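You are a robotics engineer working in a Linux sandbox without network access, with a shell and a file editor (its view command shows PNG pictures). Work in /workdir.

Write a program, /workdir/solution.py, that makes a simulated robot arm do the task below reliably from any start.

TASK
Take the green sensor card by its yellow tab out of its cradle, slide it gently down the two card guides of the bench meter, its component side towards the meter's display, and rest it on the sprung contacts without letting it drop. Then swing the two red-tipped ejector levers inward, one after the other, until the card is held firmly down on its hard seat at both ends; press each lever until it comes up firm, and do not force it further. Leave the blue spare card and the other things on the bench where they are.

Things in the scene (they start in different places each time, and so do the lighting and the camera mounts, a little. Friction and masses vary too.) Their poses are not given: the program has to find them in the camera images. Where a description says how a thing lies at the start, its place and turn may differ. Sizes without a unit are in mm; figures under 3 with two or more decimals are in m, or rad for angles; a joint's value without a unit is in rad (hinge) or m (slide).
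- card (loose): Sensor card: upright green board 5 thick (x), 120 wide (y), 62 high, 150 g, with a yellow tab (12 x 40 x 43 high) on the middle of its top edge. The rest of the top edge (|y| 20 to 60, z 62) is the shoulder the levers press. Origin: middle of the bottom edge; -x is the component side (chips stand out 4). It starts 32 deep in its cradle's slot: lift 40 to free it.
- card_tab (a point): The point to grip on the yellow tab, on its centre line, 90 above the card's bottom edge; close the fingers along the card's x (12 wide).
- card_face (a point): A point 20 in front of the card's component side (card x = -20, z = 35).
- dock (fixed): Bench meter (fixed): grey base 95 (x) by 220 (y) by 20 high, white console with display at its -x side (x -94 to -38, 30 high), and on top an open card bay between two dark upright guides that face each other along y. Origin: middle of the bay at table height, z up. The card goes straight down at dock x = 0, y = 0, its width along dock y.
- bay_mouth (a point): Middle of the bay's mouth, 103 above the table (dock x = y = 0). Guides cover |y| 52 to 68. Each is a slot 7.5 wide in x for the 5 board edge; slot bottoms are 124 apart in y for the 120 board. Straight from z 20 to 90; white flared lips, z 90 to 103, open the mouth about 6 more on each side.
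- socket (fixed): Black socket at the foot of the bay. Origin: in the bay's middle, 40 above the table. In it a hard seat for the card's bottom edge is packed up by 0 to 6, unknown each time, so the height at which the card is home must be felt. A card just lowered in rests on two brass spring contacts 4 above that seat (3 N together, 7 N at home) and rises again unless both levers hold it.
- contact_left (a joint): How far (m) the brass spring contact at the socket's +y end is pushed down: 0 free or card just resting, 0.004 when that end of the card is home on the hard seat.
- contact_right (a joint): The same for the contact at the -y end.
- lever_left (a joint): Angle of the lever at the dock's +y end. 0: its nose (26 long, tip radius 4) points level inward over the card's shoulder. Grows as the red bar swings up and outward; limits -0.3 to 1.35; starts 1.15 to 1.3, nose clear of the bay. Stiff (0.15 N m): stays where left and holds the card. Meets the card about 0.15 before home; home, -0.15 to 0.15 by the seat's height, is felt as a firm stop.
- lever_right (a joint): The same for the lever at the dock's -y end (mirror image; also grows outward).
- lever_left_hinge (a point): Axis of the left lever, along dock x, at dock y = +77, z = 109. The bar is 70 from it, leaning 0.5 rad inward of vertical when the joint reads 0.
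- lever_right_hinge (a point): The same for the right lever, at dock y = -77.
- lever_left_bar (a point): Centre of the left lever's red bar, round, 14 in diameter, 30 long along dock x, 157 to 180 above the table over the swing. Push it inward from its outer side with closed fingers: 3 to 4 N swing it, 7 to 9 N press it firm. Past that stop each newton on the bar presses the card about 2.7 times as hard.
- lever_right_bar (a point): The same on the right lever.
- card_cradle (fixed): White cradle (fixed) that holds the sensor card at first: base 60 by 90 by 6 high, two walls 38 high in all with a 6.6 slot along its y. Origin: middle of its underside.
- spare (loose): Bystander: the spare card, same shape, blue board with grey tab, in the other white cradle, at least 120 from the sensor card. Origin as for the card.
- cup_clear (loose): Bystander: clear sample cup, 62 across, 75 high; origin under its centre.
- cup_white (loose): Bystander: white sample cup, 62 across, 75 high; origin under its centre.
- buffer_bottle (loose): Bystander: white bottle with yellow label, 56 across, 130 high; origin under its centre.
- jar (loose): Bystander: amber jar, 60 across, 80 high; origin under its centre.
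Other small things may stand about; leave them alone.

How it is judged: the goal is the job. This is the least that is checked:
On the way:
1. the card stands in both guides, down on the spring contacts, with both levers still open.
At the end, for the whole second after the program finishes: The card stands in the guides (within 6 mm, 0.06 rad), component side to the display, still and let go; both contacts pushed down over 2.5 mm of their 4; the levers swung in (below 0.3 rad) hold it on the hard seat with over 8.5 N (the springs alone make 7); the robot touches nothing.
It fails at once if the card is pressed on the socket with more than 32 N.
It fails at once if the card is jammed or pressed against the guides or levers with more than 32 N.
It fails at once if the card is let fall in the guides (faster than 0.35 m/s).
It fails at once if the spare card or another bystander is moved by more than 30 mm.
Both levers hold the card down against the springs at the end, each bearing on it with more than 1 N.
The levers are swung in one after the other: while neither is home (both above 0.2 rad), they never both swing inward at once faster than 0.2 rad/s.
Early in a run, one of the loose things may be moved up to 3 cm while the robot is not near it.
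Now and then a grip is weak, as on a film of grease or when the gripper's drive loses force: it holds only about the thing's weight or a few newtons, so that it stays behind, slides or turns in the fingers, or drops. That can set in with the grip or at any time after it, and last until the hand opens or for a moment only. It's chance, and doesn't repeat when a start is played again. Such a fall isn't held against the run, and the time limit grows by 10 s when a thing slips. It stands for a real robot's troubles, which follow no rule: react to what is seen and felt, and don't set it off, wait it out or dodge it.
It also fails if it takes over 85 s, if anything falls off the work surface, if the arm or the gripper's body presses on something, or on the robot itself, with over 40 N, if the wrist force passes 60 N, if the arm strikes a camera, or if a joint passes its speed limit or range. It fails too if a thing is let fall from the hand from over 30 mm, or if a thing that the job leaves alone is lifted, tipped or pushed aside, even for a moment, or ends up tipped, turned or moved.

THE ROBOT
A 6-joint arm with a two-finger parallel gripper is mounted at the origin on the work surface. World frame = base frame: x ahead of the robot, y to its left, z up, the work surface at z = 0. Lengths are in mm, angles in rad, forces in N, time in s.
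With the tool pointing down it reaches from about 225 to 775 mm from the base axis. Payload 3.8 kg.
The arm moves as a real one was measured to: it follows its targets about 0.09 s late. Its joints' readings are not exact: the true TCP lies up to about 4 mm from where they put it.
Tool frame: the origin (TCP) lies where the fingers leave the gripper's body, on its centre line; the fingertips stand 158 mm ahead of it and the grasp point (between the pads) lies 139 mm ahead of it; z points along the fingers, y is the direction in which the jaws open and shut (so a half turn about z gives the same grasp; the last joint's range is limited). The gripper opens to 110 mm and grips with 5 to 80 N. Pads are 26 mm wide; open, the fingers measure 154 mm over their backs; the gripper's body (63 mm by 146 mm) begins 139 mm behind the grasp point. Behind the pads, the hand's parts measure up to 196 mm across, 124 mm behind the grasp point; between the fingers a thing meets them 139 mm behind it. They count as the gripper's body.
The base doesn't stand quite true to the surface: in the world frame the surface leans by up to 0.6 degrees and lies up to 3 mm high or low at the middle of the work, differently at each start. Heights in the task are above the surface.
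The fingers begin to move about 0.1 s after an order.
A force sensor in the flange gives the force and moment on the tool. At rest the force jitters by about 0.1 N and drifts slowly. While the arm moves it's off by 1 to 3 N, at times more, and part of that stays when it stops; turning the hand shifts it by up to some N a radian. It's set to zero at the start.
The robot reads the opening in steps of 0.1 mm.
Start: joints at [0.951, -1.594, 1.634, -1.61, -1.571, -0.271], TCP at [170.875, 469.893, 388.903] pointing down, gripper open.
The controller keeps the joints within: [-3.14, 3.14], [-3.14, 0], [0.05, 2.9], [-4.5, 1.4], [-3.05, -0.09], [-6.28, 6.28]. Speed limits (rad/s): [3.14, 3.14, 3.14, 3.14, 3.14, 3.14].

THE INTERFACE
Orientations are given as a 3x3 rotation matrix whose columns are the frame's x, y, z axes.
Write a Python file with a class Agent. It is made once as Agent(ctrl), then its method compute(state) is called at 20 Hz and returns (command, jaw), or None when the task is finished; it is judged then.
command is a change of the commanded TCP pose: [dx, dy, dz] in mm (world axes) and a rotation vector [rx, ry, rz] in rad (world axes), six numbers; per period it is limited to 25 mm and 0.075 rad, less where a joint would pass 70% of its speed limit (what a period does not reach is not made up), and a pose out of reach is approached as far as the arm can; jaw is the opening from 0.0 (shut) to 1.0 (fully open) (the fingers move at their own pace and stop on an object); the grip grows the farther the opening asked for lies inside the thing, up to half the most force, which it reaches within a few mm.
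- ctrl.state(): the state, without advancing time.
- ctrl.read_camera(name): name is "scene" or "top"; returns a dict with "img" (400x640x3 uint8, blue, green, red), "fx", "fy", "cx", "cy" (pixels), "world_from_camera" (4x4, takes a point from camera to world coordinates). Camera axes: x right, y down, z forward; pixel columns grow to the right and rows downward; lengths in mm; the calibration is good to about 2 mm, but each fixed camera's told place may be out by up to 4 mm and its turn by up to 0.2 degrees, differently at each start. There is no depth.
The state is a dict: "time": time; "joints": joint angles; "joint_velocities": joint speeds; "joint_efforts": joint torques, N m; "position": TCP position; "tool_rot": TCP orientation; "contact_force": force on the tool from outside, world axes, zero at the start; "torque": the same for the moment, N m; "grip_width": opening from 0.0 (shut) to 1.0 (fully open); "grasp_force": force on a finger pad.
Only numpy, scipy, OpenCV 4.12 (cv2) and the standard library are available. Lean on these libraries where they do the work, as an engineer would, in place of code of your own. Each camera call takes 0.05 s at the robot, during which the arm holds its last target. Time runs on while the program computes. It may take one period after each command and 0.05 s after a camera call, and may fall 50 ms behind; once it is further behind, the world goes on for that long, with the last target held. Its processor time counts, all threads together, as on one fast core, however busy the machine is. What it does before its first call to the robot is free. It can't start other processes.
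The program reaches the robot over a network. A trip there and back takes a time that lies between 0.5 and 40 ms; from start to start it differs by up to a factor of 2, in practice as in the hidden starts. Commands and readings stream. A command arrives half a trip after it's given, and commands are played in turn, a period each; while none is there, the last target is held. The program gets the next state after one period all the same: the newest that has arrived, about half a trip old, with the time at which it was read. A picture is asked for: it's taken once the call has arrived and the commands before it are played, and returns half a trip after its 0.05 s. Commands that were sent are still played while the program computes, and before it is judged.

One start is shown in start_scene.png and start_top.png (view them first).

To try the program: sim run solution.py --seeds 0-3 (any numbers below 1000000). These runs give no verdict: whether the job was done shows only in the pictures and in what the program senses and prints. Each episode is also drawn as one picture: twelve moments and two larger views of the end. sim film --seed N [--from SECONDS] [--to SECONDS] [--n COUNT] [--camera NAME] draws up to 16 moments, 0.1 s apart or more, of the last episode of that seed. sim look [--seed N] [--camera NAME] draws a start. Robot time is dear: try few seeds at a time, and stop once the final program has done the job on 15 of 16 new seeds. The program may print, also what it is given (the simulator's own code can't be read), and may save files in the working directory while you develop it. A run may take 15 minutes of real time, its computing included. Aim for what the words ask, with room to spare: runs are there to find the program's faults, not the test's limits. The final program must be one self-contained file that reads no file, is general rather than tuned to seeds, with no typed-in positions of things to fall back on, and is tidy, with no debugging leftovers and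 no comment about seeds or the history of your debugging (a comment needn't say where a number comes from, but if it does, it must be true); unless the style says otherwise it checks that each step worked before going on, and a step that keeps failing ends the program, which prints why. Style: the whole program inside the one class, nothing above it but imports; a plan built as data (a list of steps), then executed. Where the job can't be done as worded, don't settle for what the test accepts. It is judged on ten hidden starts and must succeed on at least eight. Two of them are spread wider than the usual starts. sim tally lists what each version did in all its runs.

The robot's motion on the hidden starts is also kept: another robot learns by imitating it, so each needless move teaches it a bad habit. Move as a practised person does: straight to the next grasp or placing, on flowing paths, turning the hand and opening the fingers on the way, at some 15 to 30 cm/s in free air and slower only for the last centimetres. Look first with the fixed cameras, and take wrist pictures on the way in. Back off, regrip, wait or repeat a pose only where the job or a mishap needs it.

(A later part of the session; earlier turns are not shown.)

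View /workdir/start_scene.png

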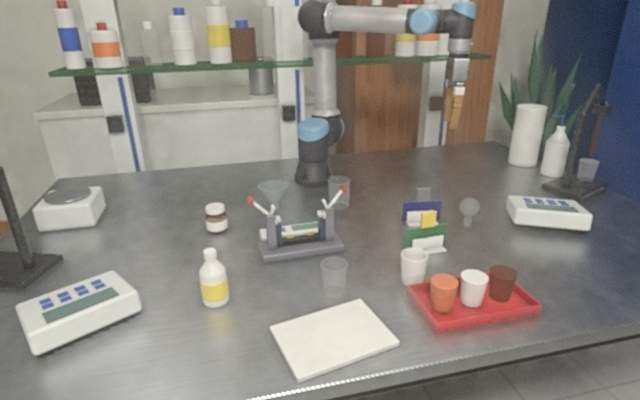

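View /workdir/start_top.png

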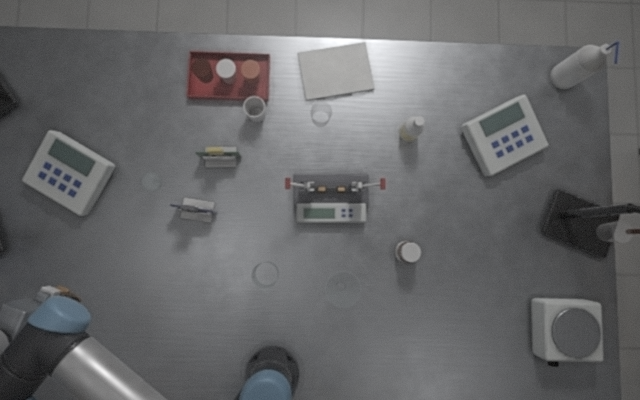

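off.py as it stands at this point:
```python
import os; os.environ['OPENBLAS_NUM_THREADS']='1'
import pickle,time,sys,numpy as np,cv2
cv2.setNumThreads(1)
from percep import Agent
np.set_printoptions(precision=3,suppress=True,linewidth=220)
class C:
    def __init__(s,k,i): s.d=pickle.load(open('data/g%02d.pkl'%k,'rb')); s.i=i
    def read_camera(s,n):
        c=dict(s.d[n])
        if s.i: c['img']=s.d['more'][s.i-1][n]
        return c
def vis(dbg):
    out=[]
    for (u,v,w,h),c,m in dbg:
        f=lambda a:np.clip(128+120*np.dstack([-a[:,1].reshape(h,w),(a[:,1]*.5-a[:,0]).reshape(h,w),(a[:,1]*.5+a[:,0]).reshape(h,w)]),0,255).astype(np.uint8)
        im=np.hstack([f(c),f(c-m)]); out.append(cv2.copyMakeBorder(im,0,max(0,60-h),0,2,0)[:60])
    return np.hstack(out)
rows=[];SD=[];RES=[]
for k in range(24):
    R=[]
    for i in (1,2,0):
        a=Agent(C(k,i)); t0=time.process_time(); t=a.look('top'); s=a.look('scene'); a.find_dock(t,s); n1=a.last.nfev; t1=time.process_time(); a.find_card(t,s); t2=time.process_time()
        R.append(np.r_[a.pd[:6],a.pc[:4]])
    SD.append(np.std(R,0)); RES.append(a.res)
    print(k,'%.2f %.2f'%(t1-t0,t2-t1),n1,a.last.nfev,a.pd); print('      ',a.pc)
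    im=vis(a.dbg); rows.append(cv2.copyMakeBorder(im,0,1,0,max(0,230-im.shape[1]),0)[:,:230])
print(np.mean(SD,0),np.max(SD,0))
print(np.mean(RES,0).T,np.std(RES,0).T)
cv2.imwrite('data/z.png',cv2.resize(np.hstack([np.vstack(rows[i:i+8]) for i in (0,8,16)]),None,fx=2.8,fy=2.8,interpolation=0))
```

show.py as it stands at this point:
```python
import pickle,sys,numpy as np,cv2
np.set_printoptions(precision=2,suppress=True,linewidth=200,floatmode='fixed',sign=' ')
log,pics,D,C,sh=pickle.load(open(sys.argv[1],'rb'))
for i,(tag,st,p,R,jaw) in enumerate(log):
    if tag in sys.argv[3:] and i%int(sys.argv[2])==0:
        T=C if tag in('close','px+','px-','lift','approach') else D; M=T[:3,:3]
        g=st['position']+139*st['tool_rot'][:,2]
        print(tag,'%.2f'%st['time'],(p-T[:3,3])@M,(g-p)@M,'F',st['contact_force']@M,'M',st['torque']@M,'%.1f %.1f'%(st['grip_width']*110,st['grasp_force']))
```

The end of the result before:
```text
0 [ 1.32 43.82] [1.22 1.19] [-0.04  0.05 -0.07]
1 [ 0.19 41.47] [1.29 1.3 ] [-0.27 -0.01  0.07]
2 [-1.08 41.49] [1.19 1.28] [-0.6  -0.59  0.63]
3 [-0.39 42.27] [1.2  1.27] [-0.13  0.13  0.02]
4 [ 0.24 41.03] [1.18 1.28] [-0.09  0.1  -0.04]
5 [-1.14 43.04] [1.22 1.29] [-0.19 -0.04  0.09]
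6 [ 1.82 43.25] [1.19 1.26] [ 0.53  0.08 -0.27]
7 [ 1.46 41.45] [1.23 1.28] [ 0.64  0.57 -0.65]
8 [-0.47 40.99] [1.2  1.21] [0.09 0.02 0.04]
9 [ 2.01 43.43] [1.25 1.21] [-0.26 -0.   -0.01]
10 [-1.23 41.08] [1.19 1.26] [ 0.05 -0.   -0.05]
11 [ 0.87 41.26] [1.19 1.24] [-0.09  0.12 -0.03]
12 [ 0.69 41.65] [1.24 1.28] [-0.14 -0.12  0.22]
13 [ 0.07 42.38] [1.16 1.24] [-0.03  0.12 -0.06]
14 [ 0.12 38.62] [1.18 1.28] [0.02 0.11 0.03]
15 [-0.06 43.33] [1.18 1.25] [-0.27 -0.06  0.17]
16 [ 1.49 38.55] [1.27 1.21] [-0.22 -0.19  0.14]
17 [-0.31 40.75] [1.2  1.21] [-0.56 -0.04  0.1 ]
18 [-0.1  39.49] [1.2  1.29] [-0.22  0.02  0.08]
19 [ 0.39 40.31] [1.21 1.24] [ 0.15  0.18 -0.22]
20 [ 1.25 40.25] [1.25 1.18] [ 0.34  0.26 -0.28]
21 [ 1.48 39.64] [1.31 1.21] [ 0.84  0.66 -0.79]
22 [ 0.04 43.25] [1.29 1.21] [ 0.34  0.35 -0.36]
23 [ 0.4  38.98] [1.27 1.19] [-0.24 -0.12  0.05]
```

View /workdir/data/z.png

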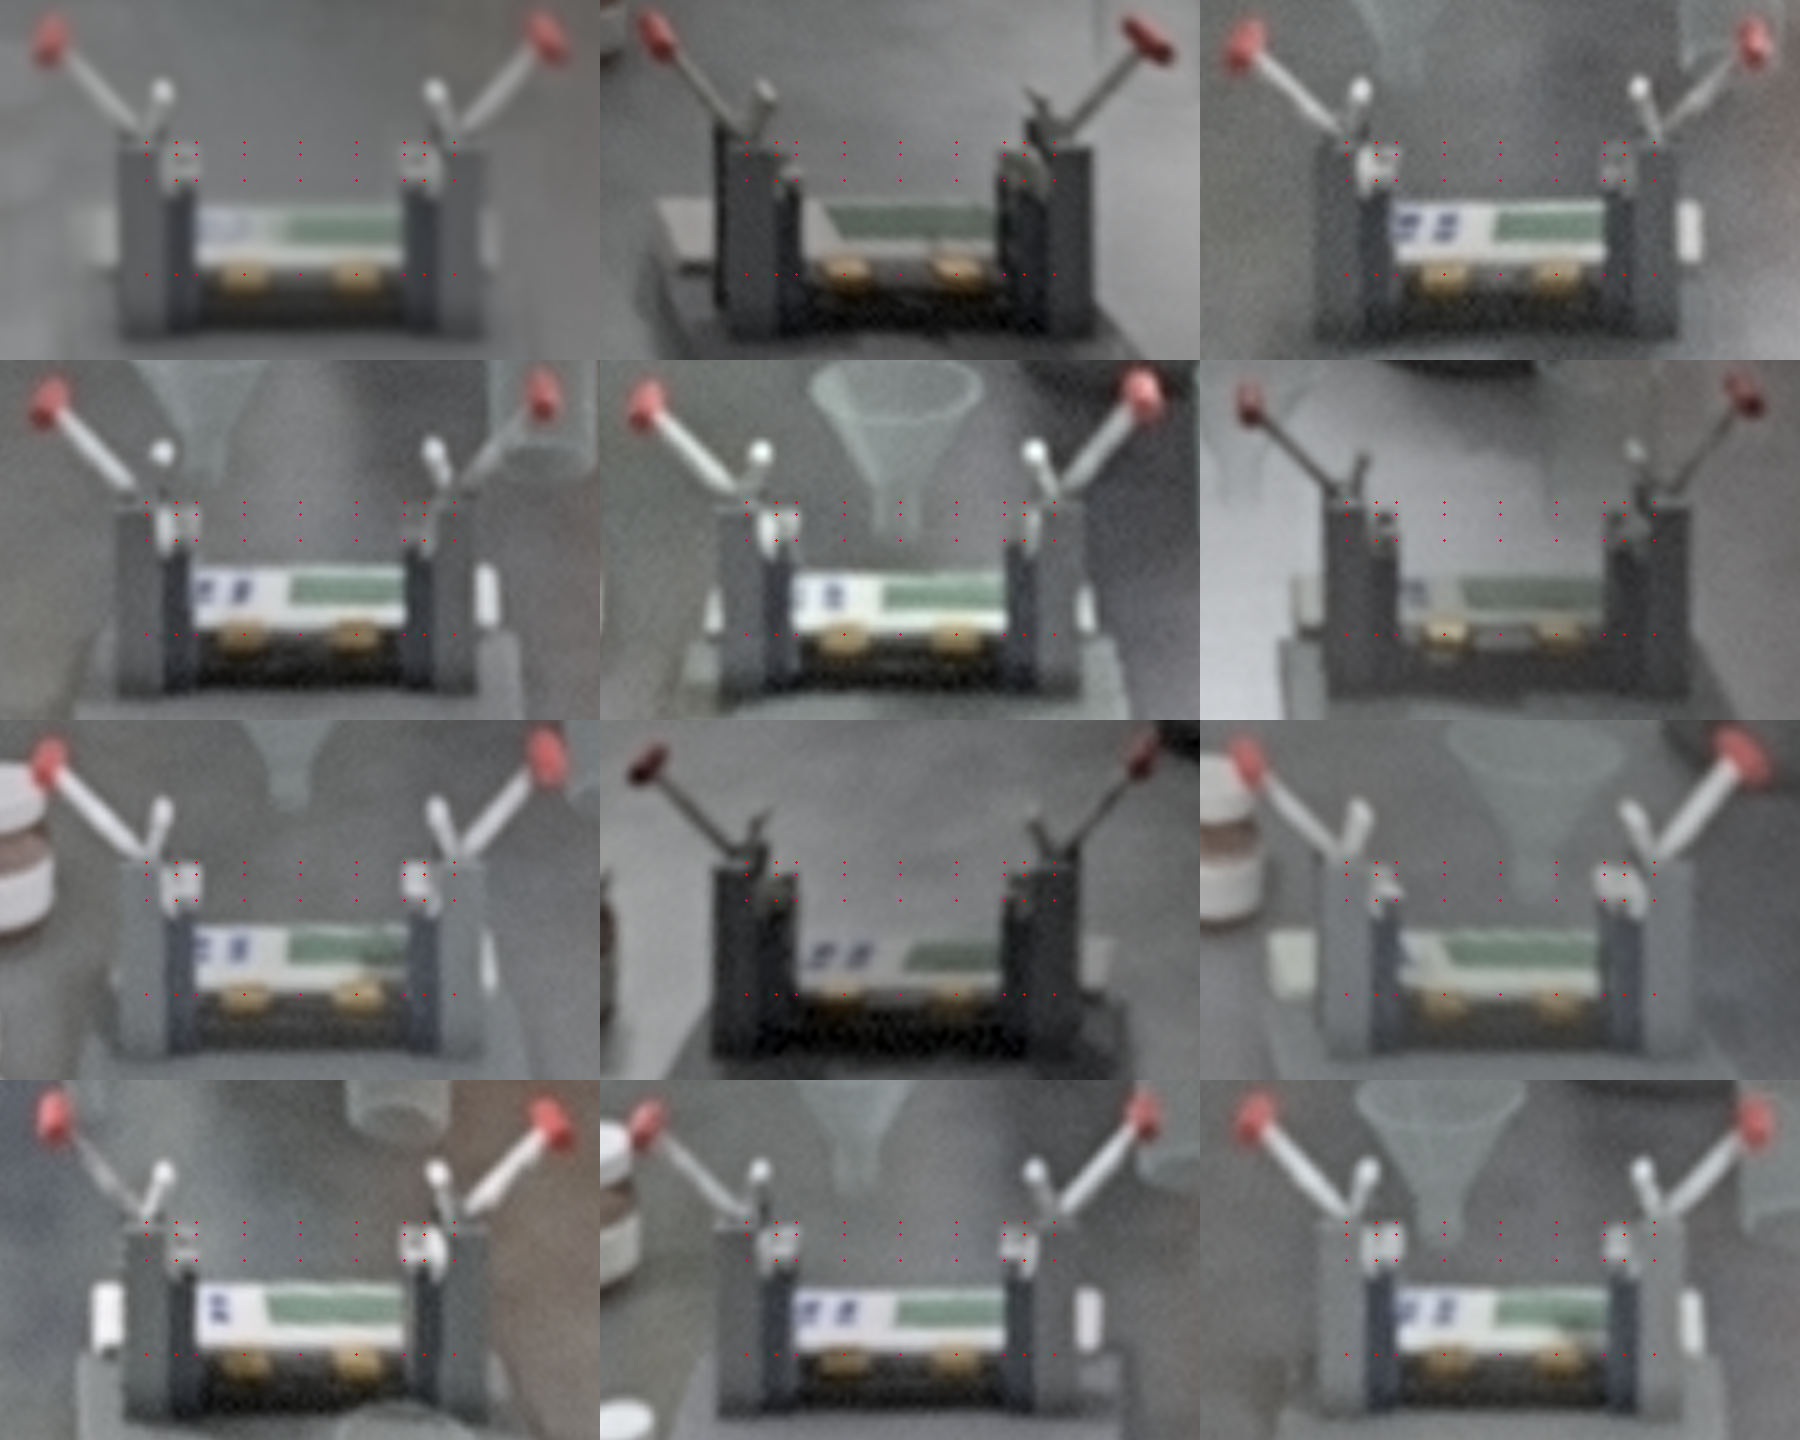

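```bash
cd /workdir; cat > solution.py <<'E'
import itertools

import cv2
import numpy as np
from scipy.optimize import least_squares
from scipy.spatial.transform import Rotation


class Agent:
    """Puts the sensor card into the bench meter and locks it with the two ejector levers.

    The job is a list of steps. Each step is a generator that moves the hand's target once a
    period and returns None when it has worked, or else the reason why it has not.

    Units are mm, rad, N and s; poses are 4x4 matrices. The hand's frame lies at the grasp point,
    with x along the jaws and z up the fingers, like that of a card held squarely by its tab.
    """

    PERIOD = 0.05
    TRIES = 4

    # Robot
    TOOL_IN_HAND = np.array([[0.0, -1, 0], [-1, 0, 0], [0, 0, -1]])
    TCP_HEIGHT, SENSOR_HEIGHT = 139.0, 287.0        # above the grasp point
    HAND_MOMENT = 2500.0                            # N mm: the hand's weight about the sensor, held level
    JAW_RANGE, PAD_HALF_WIDTH = 110.0, 13.0
    SPEED, ACCELERATION, TURN_RATE = 280.0, 800.0, 1.0

    # Card and meter
    TAB_HEIGHT, CRADLE_FLOOR = 90.0, 6.0
    HINGE_Y, HINGE_Z, LEVER_LENGTH, LEVER_LEAN, BAR_RADIUS = 77.0, 109.0, 70.0, 0.5, 7.0
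    REST_LOW, REST_HIGH = 44.0, 50.0                # the card's bottom edge on the unpressed contacts
    CARRY_HEIGHT, HOVER_HEIGHT = 205.0, 160.0       # the same edge over the levers and over the mouth
    OVER_BARS = 220.0                               # the grasp point when passing over the red bars
    KNEE_FORCE, FIRM_FORCE = 4.8, 7.5               # on a bar: beyond the springs; firm

    def __init__(self, ctrl):
        self.ctrl = ctrl
        self.plan = [
            # name, action, arguments, step to go back to if it fails
            ("find the meter", self.find_meter, (), "find the meter"),
            ("find the card", self.find_card, (), "find the card"),
            ("grip the tab", self.grip_tab, (), "find the card"),
            ("carry the card", self.carry_card, (), "find the card"),
            ("lower the card", self.lower_card, (), "carry the card"),
            ("let go", self.let_go, (), "find the card"),
            ("swing the left lever", self.swing_lever, (1,), "swing the left lever"),
            ("swing the right lever", self.swing_lever, (-1,), "swing the right lever"),
            ("withdraw", self.withdraw, (), "swing the left lever"),
        ]
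        self.run = self.execute()

        self.tab = [self.box((-6, 6), (-20, 20), (62, 105))]
        self.board = [self.box((-2.5, 2.5), (-60, 60), (0, 62))]
        self.board_in_bay = [self.box((-2.5, 2.5), (-51, 51), (0, 62))]
        self.board_in_cradle = [self.box((-2.5, 2.5), y, z) for y, z in
                                (((-60, 60), (32, 62)), ((-60, -45), (0, 32)), ((45, 60), (0, 32)))]

        self.camera_shift = {"scene": np.zeros(3), "top": np.zeros(3)}
        self.views = None
        self.dock = self.card = self.card_in_hand = None
        self.lever = {}
        self.state = self.hand = self.target = None
        self.jaw, self.speed = self.JAW_RANGE, 0.0
        self.zero = np.zeros(6)

    def compute(self, state):
        self.state = state
        rot = state["tool_rot"] @ self.TOOL_IN_HAND
        self.hand = self.pose(state["position"] - self.TCP_HEIGHT * rot[:, 2], rot)
        if self.target is None:
            self.target = self.hand.copy()
        before = self.target.copy()
        try:
            next(self.run)
        except StopIteration:
            return None
        tcp = (0, 0, self.TCP_HEIGHT)
        shift = self.at(self.target, tcp) - self.at(before, tcp)
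        return np.r_[shift, self.turn_between(before, self.target)], self.jaw / self.JAW_RANGE

    def execute(self):
        names = [step[0] for step in self.plan]
        failures = dict.fromkeys(names, 0)
        index = 0
        while index < len(self.plan):
            name, action, arguments, fallback = self.plan[index]
            self.step = name
            problem = yield from action(*arguments)
            if problem is None:
                index += 1
                continue
            failures[name] += 1
            if failures[name] == self.TRIES:
                print(f"Giving up, could not {name}: {problem}.")
                return
            print(f"Could not {name}: {problem}. Going back to: {fallback}.")
            index = names.index(fallback)
        print("The card is in the meter and both levers are firm.")

    # ------------------------------------------------------------------ steps

    def find_meter(self):
        self.views = [self.look("top"), self.look("scene")]
        self.dock = self.see_meter(*self.views)
        if self.dock is None:
            yield from self.hold(0.3)
            return "no pair of red bars with a display beside it"

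    def find_card(self):
        if self.views is None:
            yield from self.hold(0.2)
            self.jaw = 44.0
            self.card = self.see_card_near(self.look("scene"), self.card)
        else:
            self.card = self.see_card(*self.views)
            self.views = None
        if self.card is None:
            return "no green board with a yellow tab in sight"

    def grip_tab(self):
        self.jaw = 44.0
        above = self.at(self.card, (0, 0, 145))
        if np.linalg.norm(self.target[:3, 3] - above) > 40:
            yield from self.glide([above + (0, 0, 60), above], self.card[:3, :3], end_speed=40, rounding=120)
            card = self.see_card_near(self.look("scene"), self.card)
            if card is None:
                return "the card is no longer where it was"
            self.card = card
            above = self.at(self.card, (0, 0, 135))
        grasp = self.at(self.card, (0, 0, self.TAB_HEIGHT))
        self.tare()
        path = [np.r_[above[:2], min(above[2], self.target[2, 3] - 2)], grasp]
        if (yield from self.glide(path, self.card[:3, :3], speed=120, stop=lambda: self.load()[2] > 8)):
            yield from self.glide([above])
            return "the fingers met something on the way down"

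        across = self.card[:3, 0]
        for self.jaw in (34, 26, 21, 17, 14, 12, 10, 7, 0, 0, 0, 0, 0):
            self.give_way([across], gain=1.0)
            yield
        if not self.holding() or self.state["grasp_force"] < 20:
            self.jaw = 44.0
            yield from self.hold(0.2)
            yield from self.glide([above])
            return "no firm grip on the tab"
        felt = (self.hand[:3, 3] - grasp + self.load() / 6) @ across
        self.shift_world(felt * across)
        self.card_in_hand = self.pose((0, 0, -self.TAB_HEIGHT))

    def carry_card(self):
        hover = self.hand_for((0, 0, self.HOVER_HEIGHT))
        over = self.hand_for((0, 0, self.CARRY_HEIGHT))[:3, 3]
        path = [np.r_[self.target[:2, 3], over[2]], over, hover[:3, 3]]
        if np.linalg.norm(path[0] - over) < 20:
            path = path[2:]
        if (yield from self.glide(path, hover[:3, :3], rounding=70, turn_from=70, stop=lambda: not self.holding())):
            return "the card slipped out of the fingers"
        yield from self.hold(0.15)
        card = self.see_card_in_hand(self.look("scene"))
        if card is None or not self.holding():
            return "the card is not in the hand"
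        self.card_in_hand = np.linalg.inv(self.hand) @ card

    def lower_card(self):
        self.tare()
        entry = self.hand_for((0, 0, 143))
        yield from self.glide([entry[:3, 3]], entry[:3, :3], speed=60, end_speed=45)
        axes = self.dock[:3, :3].T
        upward = [self.load()[2]] * 8
        while True:
            height = self.in_dock(self.target @ self.card_in_hand)[2, 3]
            force = self.load(self.at(self.card_in_hand, (0, 0, 10)))
            upward.append(force[2])
            baseline = np.median(upward[-22:-4])
            pressed = np.mean(upward[-2:]) - baseline
            sideways = np.hypot(*force[:2])
            if not self.holding() or height < self.REST_LOW - 8:
                return None
            if pressed > 3 or sideways > 15:
                settled = []
                for _ in range(5):
                    yield
                    settled.append(self.load()[2] - baseline)
                if np.mean(settled[2:]) > 2.2 or sideways > 15:
                    break
            speed = np.interp(height, [self.REST_HIGH + 2, self.REST_HIGH + 7, 105, 115], [12, 32, 32, 50])
            self.target[:3, 3] -= axes[2] * speed * np.interp(sideways, [3, 10], [1, 0.2]) * self.PERIOD
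            self.give_way(axes[:2], gain=1.0, force=force)
            yield
        self.speed = 0.0
        if height > self.REST_HIGH + 1 and not self.card_rests(self.look("scene")):
            return "the card caught on the way down"

    def let_go(self):
        for self.jaw in (9, 10, 11, 12, 14, 22, 32, 32):
            yield
        self.speed = 0.0
        clear = self.at(self.target, (0, 0, 45))
        yield from self.glide([clear], end_speed=100)
        if not self.card_rests(self.look("scene")):
            return "the card does not rest on the contacts"

    def swing_lever(self, side):
        start = self.lever[side]
        outside = self.lever_pose(side, start, gap=14)
        height = self.dock[2, 3] + self.OVER_BARS
        away = self.at(self.target, (0, 0, 25))
        path = [np.r_[away[:2], height], np.r_[outside[:2, 3], height], outside[:3, 3],
                self.lever_pose(side, start, gap=5)[:3, 3]]
        self.jaw = 0.0
        yield from self.glide(path, outside[:3, :3], end_speed=40, rounding=35, turn_from=25)
        self.zero[:] = 0

        reach = np.array([0, 0, -4.0])
        angle, gap, speed, firm = start, 5.0, 40.0, False
        while angle > -0.4:
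            force = side * self.load(reach) @ self.hand[:3, 1]
            if force > (self.KNEE_FORCE if angle < 0.55 else 12):
                firm = True
                break
            speed = min(speed + 15, np.interp(angle, [self.home + 0.17, self.home + 0.6], [10, 100]))
            if gap > 0:
                gap, speed = gap - 2.5, 40.0
            else:
                angle -= speed * self.PERIOD / self.LEVER_LENGTH
            self.target = self.lever_pose(side, angle, gap)
            yield
        if firm:
            yield from self.hold(0.15)
            for _ in range(30):
                force = side * self.load(reach) @ self.hand[:3, 1]
                if force > self.FIRM_FORCE or angle < -0.4:
                    break
                angle -= np.clip(1.5 * (self.FIRM_FORCE + 0.5 - force), 1.5, 6) * self.PERIOD / self.LEVER_LENGTH
                self.target = self.lever_pose(side, angle)
                yield
            yield from self.hold(0.1)
        self.speed = 0.0
        yield from self.glide([self.at(self.target, (0, side * 7, 2))], end_speed=50)
        self.lever[side] = max(angle, -0.2)
        if not firm or force < self.FIRM_FORCE:
            return "it did not come up firm"
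        if angle > 0.3:
            return "it stopped short of home"

    def withdraw(self):
        up = self.at(self.target, (0, 0, 30))
        yield from self.glide([up, np.r_[up[:2], self.dock[2, 3] + 260]], self.dock[:3, :3], turn_from=20)
        scene = self.look("scene")
        for side in self.lever:
            self.lever[side] = self.see_lever(scene, side)
        if max(self.lever.values()) > 0.25:
            return "a lever is not home"

    # ------------------------------------------------------------------ motion and touch

    def hold(self, seconds):
        self.speed = 0.0
        for _ in range(round(seconds / self.PERIOD)):
            yield

    def glide(self, points, rot=None, speed=SPEED, end_speed=0.0, rounding=30.0, turn_from=0.0, stop=None):
        """Follows the points with rounded corners, turning to rot once turn_from mm are behind.
        Returns True if stop() cut the move short."""
        start = self.target.copy()
        corners = np.array([start[:3, 3], *points])
        legs = np.diff(corners, axis=0)
        lengths = np.linalg.norm(legs, axis=1) + 1e-9
        room = lengths / 2
        room[[0, -1]] *= 1.9
        curve, t = [corners[:1]], np.linspace(0, 1, 40)[:, None]
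        for i in range(1, len(legs)):
            back, ahead = (legs[j] / lengths[j] * min(rounding, room[j]) for j in (i - 1, i))
            curve.append(corners[i] - back * (1 - t) ** 2 + ahead * t ** 2)
        curve = np.vstack(curve + [corners[-1:]])
        along = np.r_[0, np.cumsum(np.linalg.norm(np.diff(curve, axis=0), axis=1) + 1e-6)]
        s = np.linspace(0, along[-1], max(int(along[-1] / 2), 12))
        path = np.stack([np.interp(s, along, axis) for axis in curve.T], 1)

        turn = np.zeros(3) if rot is None else self.turn_between(start, rot)
        first = min(turn_from, s[-1] / 3)
        share = np.clip((s - first) / (0.9 * (s[-1] - first)), 0, 1)
        share = share ** 2 * (3 - 2 * share)

        bend = np.linalg.norm(np.gradient(np.gradient(path, s, axis=0), s, axis=0), axis=1)
        limit = np.minimum(speed, np.sqrt(1.5 * self.ACCELERATION / (bend + 1e-9)))
        limit = np.minimum(limit, self.TURN_RATE / (np.linalg.norm(turn) * np.gradient(share, s) + 1e-9))
        limit[0], limit[-1] = min(self.speed, limit[0]), min(end_speed, limit[-1])
        v = np.sqrt((limit ** 2 + 2 * self.ACCELERATION * np.abs(s[:, None] - s)).min(axis=1))
        times = np.r_[0, np.cumsum(2 * np.diff(s) / (v[1:] + v[:-1]))]

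        for now in np.linspace(0, times[-1], int(np.ceil(times[-1] / self.PERIOD)) + 1)[1:]:
            if stop is not None and stop():
                self.speed = 0.0
                return True
            self.target = self.pose([np.interp(now, times, axis) for axis in path.T],
                                    self.turn(*turn * np.interp(now, times, share)) @ start[:3, :3])
            yield
        self.speed = v[-1]
        return False

    def wrench(self):
        """Force and moment on the hand, without the moment of its own weight."""
        own = self.HAND_MOMENT * np.cross(self.hand[:3, 2], (0, 0, 1))
        return np.r_[self.state["contact_force"], 1000 * self.state["torque"] - own]

    def tare(self):
        self.zero = self.wrench()

    def load(self, point=(0, 0, 0)):
        """The force that acts at a point of the hand. Across the fingers it is taken from the
        moment, which the sensor reads far more cleanly than the force."""
        wrench = self.wrench() - self.zero
        arm = self.hand[:3, :3] @ (np.asarray(point) - (0, 0, self.SENSOR_HEIGHT))
        return (np.cross(wrench[3:], arm) + arm * (wrench[:3] @ arm)) / (arm @ arm)

    def give_way(self, axes, gain, force=None):
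        force = self.load() if force is None else force
        for axis in axes:
            push = force @ axis
            self.target[:3, 3] += axis * np.clip(push - np.clip(push, -0.3, 0.3), -12, 12) * gain * self.PERIOD

    def holding(self):
        return 7 < self.state["grip_width"] * self.JAW_RANGE < 15

    def hand_for(self, place):
        """The hand's pose that puts the held card upright at a place in the meter's frame."""
        return self.dock @ self.pose(place) @ np.linalg.inv(self.card_in_hand)

    def lever_pose(self, side, angle, gap=0.0):
        """The hand's pose with the side of the shut fingers against a bar. The fingers lean
        over with the lever, so that their tips stay clear of its arm."""
        rot = self.turn(x=side * np.interp(angle, [0.25, 1.2], [self.LEVER_LEAN, 0]))
        offset = rot @ (0, side * (self.BAR_RADIUS + self.PAD_HALF_WIDTH + gap), 5)
        return self.dock @ self.pose(self.bar_centre(side, angle) + offset, rot)

    # ------------------------------------------------------------------ sight

    def look(self, name):
        shot = self.ctrl.read_camera(name)
        img = shot["img"].astype(np.float32)
        bench = img[100:330:6, 120:520:6].reshape(-1, 3) + 1
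        img /= np.median(bench / bench.mean(1, keepdims=True), axis=0)
        lens = np.array([[shot["fx"], 0, shot["cx"]], [0, shot["fy"], shot["cy"]], [0, 0, 1]])
        mount = np.array(shot["world_from_camera"], float)
        return {"name": name, "img": img, "matrix": lens @ mount[:3, :3].T, "eye": mount[:3, 3]}

    def project(self, view, points):
        h = (points - view["eye"] - self.camera_shift[view["name"]]) @ view["matrix"].T
        return h[..., :2] / h[..., 2:]

    def unproject(self, view, pixel, z):
        eye = view["eye"] + self.camera_shift[view["name"]]
        ray = np.linalg.solve(view["matrix"], [*pixel, 1])
        return eye + ray * (z - eye[2]) / ray[2]

    def shift_world(self, shift):
        """Moves all that was and will be seen, to agree with what the hand has felt."""
        for place in (self.dock[:3, 3], self.card[:3, 3], *self.camera_shift.values()):
            place += shift

    @staticmethod
    def tint(view, colour):
        """How red, yellow or green each pixel is, whatever its brightness; grey is 0."""
        if colour not in view:
            b, g, r = cv2.split(cv2.log(cv2.GaussianBlur(view["img"], (0, 0), 0.7) + 12))
            view["red"] = r - np.maximum(g, b) - np.abs(g - b)
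            view["yellow"] = np.minimum(r, g) - b - np.abs(r - g) / 2
            view["green"] = 1.6 * (g - (np.maximum(r, b) + r) / 2)
        return view[colour]

    def tint_at(self, view, colour, points):
        pixels = self.project(view, points).astype(np.float32).reshape(-1, points.shape[-2], 2)
        return cv2.remap(self.tint(view, colour), pixels, None, cv2.INTER_LINEAR).reshape(points.shape[:-1])

    def blobs(self, view, colour, z, smallest, largest):
        """Where the patches of a colour lie within the arm's reach, if they are at height z."""
        found = []
        for level in (0.3, 0.17, 0.08):
            _, _, stats, centres = cv2.connectedComponentsWithStats((self.tint(view, colour) > level).astype(np.uint8))
            for centre in centres[(stats[:, 4] >= smallest) & (stats[:, 4] <= largest)]:
                point = self.unproject(view, centre, z)
                if 200 < np.hypot(*point[:2]) < 900 and all(np.linalg.norm(point - other) > 10 for other in found):
                    found.append(point)
        return found

    @staticmethod
    def centroid(view, colour, pixel, reach):
        for _ in range(3):
            b, g, r = cv2.split(cv2.getRectSubPix(view["img"], (2 * reach + 1,) * 2, tuple(map(float, pixel))))
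            amount = {"red": r - (g + b) / 2, "yellow": (r + g) / 2 - b, "green": g - (r + b) / 2}[colour]
            amount = cv2.GaussianBlur(amount - np.median(amount), (0, 0), 0.8)
            m = cv2.moments(np.clip(amount / (amount.max() + 1e-6) - 0.3, 0, 0.3))
            pixel = pixel + np.array([m["m10"], m["m01"]]) / (m["m00"] + 1e-9) - reach
        return pixel

    def see_meter(self, top, scene):
        """The meter's pose from its red bars, brass contacts and display. The same fit gives the
        levers' angles and the shift that makes the two cameras agree."""
        best, guess = 0.1, None
        for left, right in itertools.permutations(self.blobs(top, "red", 161, 8, 150), 2):
            across = left - right
            if 225 < np.linalg.norm(across) < 270:
                origin, yaw = (left + right) / 2 * (1, 1, 0), np.arctan2(-across[0], across[1])
                display = self.at(self.pose(origin, self.turn(z=yaw)), [(-68, y, 30) for y in (5, 35, 65)])
                score = self.tint_at(top, "green", display).min()
                if score > best:
                    best, guess = score, [*origin, yaw]
        if guess is None:
            return None

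        # x, y, z, yaw, two lever angles, the bench's lean, the contacts' height, the cameras' shift
        guess = np.array(guess + [1.225, 1.225, 0, 0, 42.5, 0, 0, 0])
        spread = np.array([20, 20, 2, 0.1, 0.05, 0.05, 0.004, 0.004, 2, 2.2, 2.2, 2.2])

        def marks(p):
            dock = self.pose(p[:3], self.turn(p[6], p[7]) @ self.turn(z=p[3]))
            points = self.at(dock, [self.bar_centre(1, p[4]), self.bar_centre(-1, p[5]),
                                    (0, 28, p[8]), (0, -28, p[8]), (-68, 35, 30.5)])
            return np.vstack([self.project(top, points - p[9:]), self.project(scene, points[:4] + p[9:])])

        kinds = ([(top, "red", 7)] * 2 + [(top, "yellow", 7)] * 2 + [(top, "green", 21)]
                 + [(scene, "red", 7)] * 2 + [(scene, "yellow", 6)] * 2)
        seen = np.array([self.centroid(view, colour, pixel, reach)
                         for (view, colour, reach), pixel in zip(kinds, marks(guess))])
        noise = np.array([0.2, 0.2, 0.25, 0.25, 0.2, 0.3, 0.3, 0.4, 0.4])[:, None]

        def residuals(q):
            error = (marks(guess + q * spread) - seen) / noise
            return np.r_[q, (error / (1 + (error / 4) ** 2) ** 0.35).ravel()]

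        p = guess + least_squares(residuals, np.zeros(len(guess))).x * spread
        if np.median(np.abs(marks(p) - seen)) > 0.6:
            return None
        self.lever = {1: p[4], -1: p[5]}
        self.camera_shift = {"top": p[9:], "scene": -p[9:]}
        return self.pose(p[:3], self.turn(z=p[3]))

    def see_lever(self, scene, side):
        angles = np.arange(-0.3, 1.36, 0.02)
        red = self.tint_at(scene, "red", self.at(self.dock, [self.bar_centre(side, a) for a in angles]))
        return np.average(angles, weights=np.maximum(red - 0.7 * red.max(), 1e-9))

    def match(self, views, poses, lowest=4.0):
        """The pose that best puts green on the board above `lowest`, none around it and yellow
        on the tab, with its score (1 is perfect)."""
        inside = [(0, y, z) for y in np.linspace(-55, 55, 9) for z in np.linspace(lowest, 57, 4)]
        around = [(0, y, z) for y in (-67, 67) for z in np.linspace(lowest, 57, 4)]
        around += [(0, y, z) for y in (-55, -40, -25, 25, 40, 55) for z in (lowest - 11, 69)]
        tab = [(0, y, z) for y in (-15, 0, 15) for z in (68, 83, 98)]
        poses = np.array(poses)

        def share(colour, points):
            placed = np.einsum("nij,pj->npi", poses[:, :3, :3], np.array(points, float)) + poses[:, None, :3, 3]
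            return np.mean([np.clip(self.tint_at(view, colour, placed) / 0.25, 0, 1).mean(1) for view in views], 0)

        scores = 0.7 * (share("green", inside) - 0.7 * share("green", around)) + 0.3 * share("yellow", tab)
        return poses[scores.argmax()], scores.max()

    def outline(self, view, solids, window):
        """The share of each pixel of a window that some convex solids cover."""
        u, v = (np.arange(low, high, dtype=np.float32) for low, high in zip(*window))
        cover = 0.0
        for solid in solids:
            hull = cv2.convexHull(self.project(view, solid).astype(np.float32))[:, 0]
            edge = np.roll(hull, -1, axis=0) - hull
            edge /= np.linalg.norm(edge, axis=1, keepdims=True) + 1e-9
            outside = (edge[:, 1:] * (u - hull[:, :1]))[:, None, :] - (edge[:, :1] * (v - hull[:, 1:]))[:, :, None]
            cover = cover + np.clip(0.5 - outside.max(0), 0, 1)
        return np.minimum(cover, 1)

    def refine(self, views, guess, parts, spread):
        """Adjusts a pose until its parts, drawn front to back in one colour each, look like the
        pictures. spread: how far it may be out along and about its own axes (0: not at all)."""
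        free = np.diag(np.array(spread, float))[np.nonzero(spread)]
        patches = []
        for view in views:
            pixels = self.project(view, self.at(guess, np.vstack(sum(parts, []))))
            size = np.array(view["img"].shape[1::-1])
            low = np.clip(pixels.min(0) - 7, 0, size - 9).astype(int)
            high = np.clip(pixels.max(0) + 8, low + 9, size).astype(int)
            b, g, r = cv2.split(view["img"][low[1]:high[1], low[0]:high[0]])
            chroma = np.stack([(r - g).ravel(), 0.7 * ((r + g) / 2 - b).ravel()], 1)
            chroma -= np.median(chroma, axis=0)
            patches.append((view, (low, high), chroma / (np.percentile(np.linalg.norm(chroma, axis=1), 98) + 1)))

        def moved(q):
            change = q @ free
            return guess @ self.pose(change[:3], self.turn(*change[3:]))

        def residuals(q):
            pose, out = moved(q), [q]
            for view, window, chroma in patches:
                uncovered, layers = 1.0, [np.ones(len(chroma), np.float32)]
                for part in parts:
                    cover = self.outline(view, [self.at(pose, solid) for solid in part], window) * uncovered
                    uncovered = uncovered - cover
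                    layers.append(cv2.GaussianBlur(cover, (0, 0), 1.6).ravel())
                layers = np.stack(layers, 1)
                error = layers @ np.linalg.lstsq(layers, chroma, rcond=None)[0] - chroma
                error /= (1 + (error ** 2).sum(1, keepdims=True) / 0.25 ** 2) ** 0.4
                out.append(error.ravel() / 0.3)
            return np.concatenate(out)

        def jacobian(q):
            base = residuals(q)
            return np.stack([(residuals(q + 0.02 * step) - base) / 0.02 for step in np.eye(len(q))], 1)

        return moved(least_squares(residuals, np.zeros(len(free)), jacobian, method="lm", max_nfev=8, ftol=1e-3).x)

    def see_card(self, top, scene):
        """The card upright in its cradle, anywhere on the bench."""
        floor = self.dock[2, 3] + self.CRADLE_FLOOR
        tabs = self.blobs(scene, "yellow", floor + 80, 30, 600)
        poses = [self.pose((*spot[:2], floor), self.turn(z=yaw))
                 for spot in self.blobs(top, "yellow", floor + 90, 10, 300)
                 if any(np.hypot(*(spot - tab)[:2]) < 35 for tab in tabs)
                 for yaw in np.arange(-np.pi / 2, np.pi / 2, 0.06)]
        if not poses:
            return None
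        card, score = self.match([top, scene], poses, lowest=38)
        self.note("see_card", score)
        if score < 0.25:
            return None
        return self.refine([top, scene], card, [self.tab, self.board_in_cradle], (10, 10, 3, 0, 0, 0.2))

    def see_card_near(self, scene, card):
        """The card in its cradle, which may have been moved since it was seen there."""
        poses = [card @ self.pose((x, y, 0)) for x in np.arange(-36, 37, 4) for y in np.arange(-36, 37, 3)]
        found, score = self.match([scene], poses, lowest=38)
        if score < 0.4:
            return None
        found = self.refine([scene], found, [self.tab, self.board_in_cradle], (6, 6, 0, 0, 0, 0))
        self.note("near", score, (np.linalg.inv(card) @ found)[:3, 3])
        return found if np.linalg.norm(found[:3, 3] - card[:3, 3]) > 5 else card

    def see_card_in_hand(self, scene):
        """The held card, which may have slid or turned between the pads."""
        poses = [self.hand @ self.pose((0, y, 0), self.turn(x=roll)) @ self.pose((0, 0, z - self.TAB_HEIGHT))
                 for roll in np.arange(-0.6, 0.61, 0.1) for y in np.arange(-16, 17, 4) for z in np.arange(-36, 13, 4)]
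        card, score = self.match([scene], poses)
        if score < 0.4:
            return None
        card = self.refine([scene], card, [self.board], (0, 10, 10, 0.2, 0, 0))
        rel = np.linalg.inv(self.hand) @ card
        self.note("in hand", score, rel[:3, 3], rel[2, 1])
        return card

    def card_rests(self, scene):
        """Whether the card stands level on the contacts. Its height tells about where the levers' home is."""
        poses = [self.dock @ self.pose((0, 0, z), self.turn(x=roll))
                 for z in np.arange(38, 140, 3) for roll in np.arange(-0.3, 0.31, 0.1)]
        card, score = self.match([scene], poses, lowest=10)
        card = self.in_dock(self.refine([scene], card, [self.tab, self.board_in_bay], (0, 3, 6, 0.1, 0, 0)))
        self.note("rests", score, card[:3, 3], card[2, 1])
        self.home = np.clip((card[2, 3] - (self.REST_LOW + self.REST_HIGH) / 2) / 26, -0.1, 0.15)
        return score > 0.4 and card[2, 3] < self.REST_HIGH + 4 and abs(card[2, 1]) < 0.06

    def note(self, *a):
        pass

    # ------------------------------------------------------------------ geometry

    @staticmethod
    def box(xs, ys, zs):
        return np.array(list(itertools.product(xs, ys, zs)), float)

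    @staticmethod
    def turn(x=0.0, y=0.0, z=0.0):
        return cv2.Rodrigues(np.array([x, y, z], float))[0]

    @staticmethod
    def turn_between(start, end):
        return Rotation.from_matrix(end[:3, :3] @ start[:3, :3].T).as_rotvec()

    @staticmethod
    def pose(origin, rot=np.eye(3)):
        pose = np.eye(4)
        pose[:3, :3], pose[:3, 3] = rot, origin
        return pose

    @staticmethod
    def at(pose, points):
        return np.asarray(points, float) @ pose[:3, :3].T + pose[:3, 3]

    def in_dock(self, pose):
        return np.linalg.inv(self.dock) @ pose

    def bar_centre(self, side, angle):
        lean = angle - self.LEVER_LEAN
        return np.array([0, side * (self.HINGE_Y + self.LEVER_LENGTH * np.sin(lean)),
                         self.HINGE_Z + self.LEVER_LENGTH * np.cos(lean)])
E
cat > dev_tail.py <<'E'

Base=Agent
import pickle,os,traceback
np.set_printoptions(precision=2,suppress=True,linewidth=200)
class Agent(Base):
    def __init__(s,ctrl):
        s.log=[]; s.pics=[]; s.step=''
        class W:
            def read_camera(_,n):
                c=ctrl.read_camera(n); s.pics.append((s.step,n,s.state,c)); return c
        Base.__init__(s,W())
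        def wrap(name,f):
            def g(*a):
                s.step=name; print('%.2f %s'%(s.state['time'],name)); return (yield from f(*a))
            return g
        s.plan=[(p[0],wrap(p[0],p[1]),*p[2:]) for p in s.plan]
    def note(s,*a): print('     ',*[np.round(x,3) if not isinstance(x,str) else x for x in a])
    def compute(s,st):
        try: r=Base.compute(s,st)
        except Exception: print(traceback.format_exc()); r=None
        s.log.append((s.step,st,s.target.copy(),s.hand.copy(),s.jaw,s.wrench(),s.zero.copy()))
        if r is None or st['time']>84:
            k=len([f for f in os.listdir('/workdir/data') if f.startswith('r')])
            pickle.dump((s.log,s.pics,s.dock,s.card,s.camera_shift),open('/workdir/data/r%03d.pkl'%k,'wb')); print('saved',k,'levers',s.lever); return None
        return r
E
cat > off.py <<'E'
import os; os.environ['OPENBLAS_NUM_THREADS']='1'
import pickle,time,sys,numpy as np,cv2
cv2.setNumThreads(1)
from solution import Agent
np.set_printoptions(precision=2,suppress=True,linewidth=220)
class C:
    def __init__(s,k): s.d=pickle.load(open('data/g%02d.pkl'%k,'rb'))
    def read_camera(s,n): return s.d[n]
for k in range(24):
    a=Agent(C(k)); a.note=lambda *x:print(*[np.round(y,2) for y in x[1:]],end=' | ')
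    t0=time.process_time(); t=a.look('top'); s=a.look('scene'); a.dock=a.see_meter(t,s); c=a.see_card(t,s); t1=time.process_time(); a.see_card_near(a.look('scene'),c); t2=time.process_time()
    print(k,'%.2f %.2f'%(t1-t0,t2-t1),a.dock[:3,3],np.array(list(a.lever.values())),c[:3,3],'%.3f'%np.arctan2(c[1,0],c[0,0]),'%.2f %.2f'%(a.see_lever(s,1),a.see_lever(s,-1)))
E
python3 off.py
```

```text
0.58 | 0.9 [ 0.01 -0.51  0.  ] | 0 0.08 0.03 [ 604.52 -179.19   -1.73] [1.22 1.2 ] [548.92 201.3    2.67] -0.124 1.23 1.23
0.51 | 0.66 [-0.04 -0.32  0.  ] | 1 0.08 0.02 [ 551.74 -167.67    5.67] [1.29 1.3 ] [636.79 160.85  14.61] -0.307 1.26 1.29
0.58 | 0.84 [-0.2  -0.02  0.  ] | 2 0.06 0.02 [458.55 -82.72  -0.77] [1.21 1.27] [619.66 122.75   7.02] 0.076 1.20 1.28
0.53 | 0.88 [ 0.02 -0.35  0.  ] | 3 0.06 0.03 [ 525.36 -164.75    0.72] [1.2  1.26] [627.54 211.96  11.76] -0.202 1.19 1.27
0.59 | 0.84 [ 0.13 -0.37  0.  ] | 4 0.06 0.03 [ 450.27 -208.7     0.22] [1.18 1.28] [519.68 248.82   9.92] -0.100 1.16 1.30
0.58 | 0.86 [ 0.31 -0.53  0.  ] | 5 0.06 0.02 [583.49 -65.49   2.97] [1.23 1.29] [463.97 296.09   9.54] 0.080 1.31 1.29
0.51 | 0.69 [ 0.11 -0.55  0.  ] | 6 0.06 0.02 [481.42 -81.82   1.08] [1.18 1.27] [593.25 124.12   6.82] 0.211 1.24 1.30
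0.57 | 0.87 [-0.15  0.17  0.  ] | 7 0.06 0.02 [ 552.55 -216.7     1.4 ] [1.21 1.29] [420.99 305.16  10.39] -0.219 1.20 1.29
0.55 | 0.82 [ 0.51 -0.61  0.  ] | 8 0.05 0.02 [ 576.91 -174.19   -0.9 ] [1.2  1.21] [606.56 177.6    4.21] -0.091 1.26 1.20
0.49 | 0.88 [ 0.29 -0.73  0.  ] | 9 0.07 0.02 [ 637.39 -123.88    1.5 ] [1.25 1.22] [636.47 168.87   7.2 ] -0.609 1.22 1.25
0.57 | 0.89 [ 0.52 -0.74  0.  ] | 10 0.06 0.03 [ 399.76 -263.72   -0.47] [1.19 1.25] [583.05 201.51   4.39] 0.059 1.22 1.27
0.46 | 0.56 [ 0.26 -1.29  0.  ] | 11 0.06 0.02 [ 647.69 -182.66    0.77] [1.19 1.24] [571.31 307.27   9.85] 0.196 1.17 1.27
0.51 | 0.85 [ 0.74 -1.18  0.  ] | 12 0.06 0.02 [454.89  -5.46  -1.06] [1.24 1.27] [483.41 323.03   3.59] -0.010 1.25 1.26
0.48 | 0.86 [ 0.83 -1.8   0.  ] | 13 0.08 0.02 [ 515.74 -113.16    0.87] [1.16 1.24] [576.25 332.5    8.52] 0.127 1.14 1.28
0.49 | 0.69 [ 0.53 -0.49  0.  ] | 14 0.06 0.02 [ 456.53 -224.18    0.36] [1.18 1.27] [572.05 296.29   7.35] -0.294 1.18 1.27
0.58 | 0.86 [-0.11  0.06  0.  ] | 15 0.06 0.03 [ 641.08 -144.82   -1.32] [1.18 1.25] [542.98 254.35   8.87] 0.024 1.19 1.25
0.53 | 0.82 [ 0.79 -2.42  0.  ] | 16 0.08 0.02 [ 618.02 -115.48    1.37] [1.26 1.22] [498.8  227.68   6.71] 0.309 1.26 1.21
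0.57 | 0.88 [ 0.07 -1.24  0.  ] | 17 0.06 0.02 [ 566.73 -289.72   -1.44] [1.2  1.21] [472.78 209.15   7.91] 0.201 1.18 1.25
0.54 | 0.89 [ 0.29 -0.61  0.  ] | 18 0.06 0.02 [ 537.01 -193.69    2.11] [1.19 1.29] [502.73 221.34   9.92] -0.091 1.20 1.27
0.39 | 0.49 [ 0.47 -1.96  0.  ] | 19 0.05 0.02 [635.29 -77.05   0.34] [1.2  1.24] [390.89 281.36   5.  ] 0.755 1.24 1.24
0.56 | 0.88 [ 0.84 -0.52  0.  ] | 20 0.06 0.03 [ 480.28 -137.64    0.99] [1.24 1.18] [571.5   52.     5.98] -0.497 1.28 1.18
0.51 | 0.84 [ 0.12 -0.64  0.  ] | 21 0.06 0.03 [ 467.2  -177.79    3.57] [1.28 1.23] [541.61 208.6    8.44] 0.068 1.27 1.25
0.56 | 0.86 [ 0.06 -0.67  0.  ] | 22 0.06 0.02 [ 633.44 -175.55   -0.05] [1.28 1.22] [486.95 251.22   6.9 ] 0.156 1.26 1.23
0.51 | 0.77 [ 0.88 -0.57  0.  ] | 23 0.06 0.03 [569.41 -25.23   2.27] [1.27 1.19] [424.04 118.32   6.99] -0.343 1.26 1.17
```

```bash
cd /workdir; cat solution.py dev_tail.py > dev.py; sim run dev.py --seeds 0-2
cat > show.py <<'E'
import pickle,sys,numpy as np,cv2
np.set_printoptions(precision=1,suppress=True,linewidth=200,floatmode='fixed',sign=' ')
log,pics,D,C,sh=pickle.load(open('data/r%03d.pkl'%int(sys.argv[1]),'rb'))
t0,t1,n=float(sys.argv[2]),float(sys.argv[3]),int(sys.argv[4])
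for i,(tag,st,T,H,jaw,w,z) in enumerate(log):
    if t0<=st['time']<=t1 and i%n==0:
        F=C if tag.startswith('grip') and C is not None else D; M=F[:3,:3]; w=w-z; arm=-H[:3,2]*(290 if tag.startswith('swing') else 367 if tag.startswith('lower') else 287)
        f=(np.cross(w[3:],arm)+arm*(w[:3]@arm))/(arm@arm)
        print(tag[:7],'%.2f'%st['time'],(T[:3,3]-F[:3,3])@M,(H[:3,3]-T[:3,3])@M,'f',f@H[:3,:3],'F',w[:3]@M,'Mz%.0f w%.1f g%.1f'%(w[5],st['grip_width']*110,st['grasp_force']))
E
```

```text
seed 0: ran (23.67 s, 0.07 s of it while the program computed)
  peaks (forces smoothed over 0.04 s; joint_speed as a share of its limit): {'wrist_N': 8.42, 'joint_speed': 0.32}
  printed:
    0.00 find the meter
    0.00 find the card
          see_card 0.498
    0.00 grip the tab
          near 0.646 [ 0.27 -0.17  0.  ]
    4.01 carry the card
          in hand 0.749 [ -0.     0.63 -88.86] 0.015
    6.46 lower the card
    10.14 let go
          rests 0.765 [ 0.   -1.6  47.78] -0.035
    10.94 swing the left lever
    16.32 swing the right lever
    21.43 withdraw
    The card is in the meter and both levers are firm.
    saved 2 levers {1: np.float64(-0.07860877505151981), -1: np.float64(-0.03832813837983677)}
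seed 1: ran (22.24 s, 0.06 s of it while the program computed)
  peaks (forces smoothed over 0.04 s; joint_speed as a share of its limit): {'wrist_N': 9.01, 'joint_speed': 0.39}
  printed:
    0.00 find the meter
    0.00 find the card
          see_card 0.578
    0.00 grip the tab
          near 0.899 [ 0.12 -0.39  0.  ]
    3.63 carry the card
          in hand 0.819 [  0.    1.2 -87.3] -0.006
    6.28 lower the card
    9.92 let go
          rests 0.832 [ 0.    3.4  48.55] 0.031
    10.72 swing the left lever
    15.65 swing the right lever
    20.00 withdraw
    The card is in the meter and both levers are firm.
    saved 1 levers {1: np.float64(0.020059134319348786), -1: np.float64(0.07272655212720533)}
seed 2: ran (22.86 s)
  peaks (forces smoothed over 0.04 s; joint_speed as a share of its limit): {'wrist_N': 8.56, 'joint_speed': 0.31}
  printed:
    0.00 find the meter
    0.00 find the card
          see_card 0.54
    0.00 grip the tab
          near 0.892 [ 0.09 -0.38  0.  ]
    3.77 carry the card
          in hand 0.805 [  0.     4.42 -91.67] 0.033
    6.42 lower the card
    9.90 let go
          rests 0.81 [ 0.    0.05 51.79] 0.019
    10.70 swing the left lever
    15.97 swing the right lever
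    20.62 withdraw
    The card is in the meter and both levers are firm.
    saved 0 levers {1: np.float64(0.04995203105719889), -1: np.float64(0.09991150829078337)}
seed 0 drawn, picture: /workdir/pics/film_28_0.png
seed 1 drawn, picture: /workdir/pics/film_28_1.png
seed 2 drawn, picture: /workdir/pics/film_28_2.png
3 run
```

View /workdir/pics/film_28_0.png

```bash
cd /workdir; python3 show.py 2 2 24 2
```

```bash
cd /workdir; python3 show.py 0 2.5 11 2; sim tally
```

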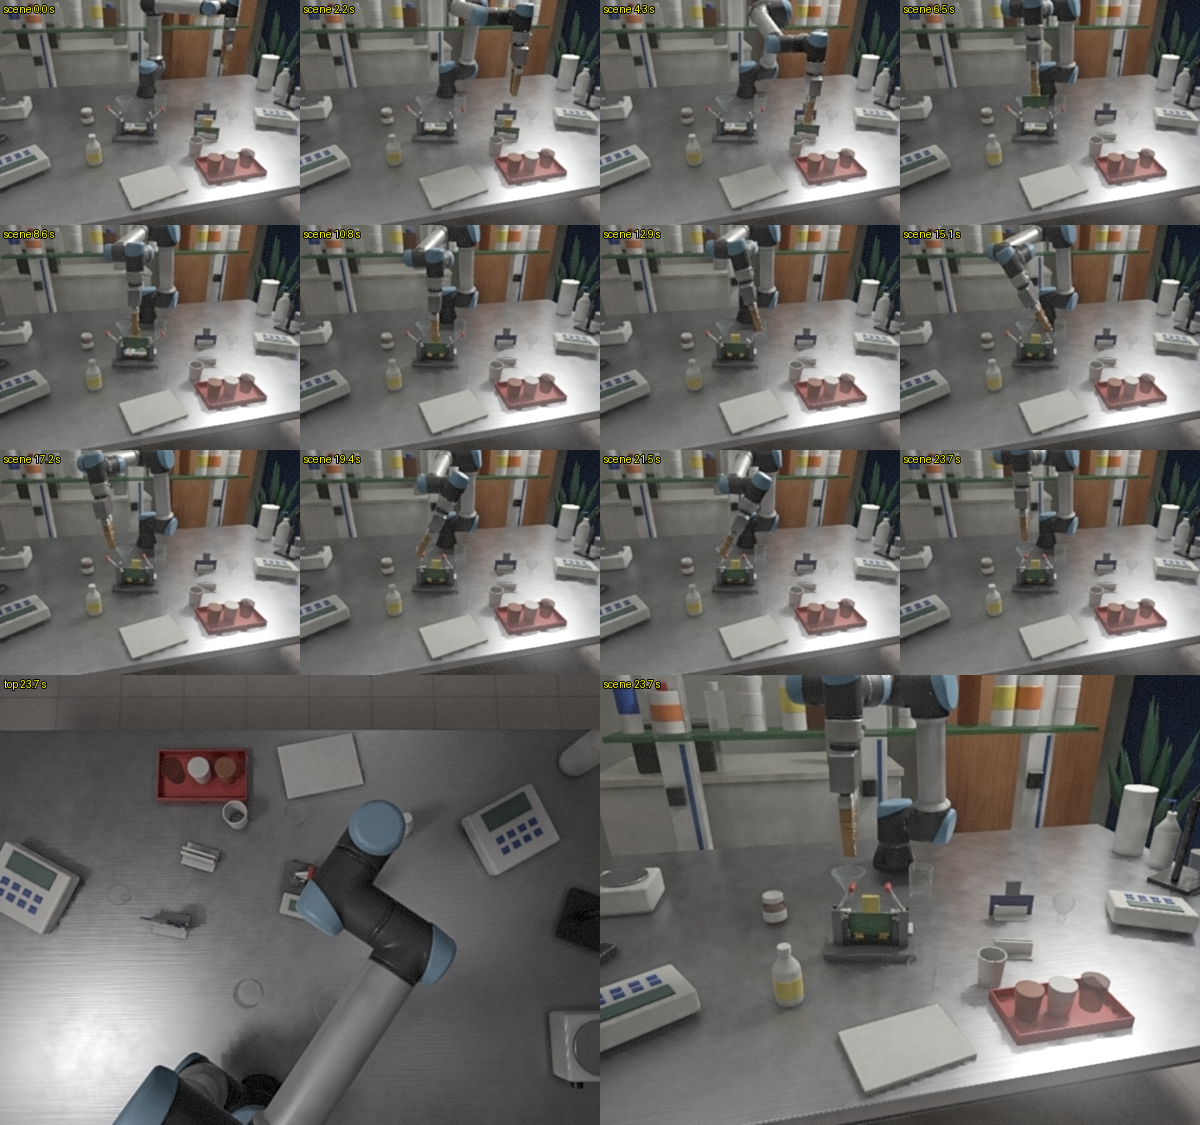

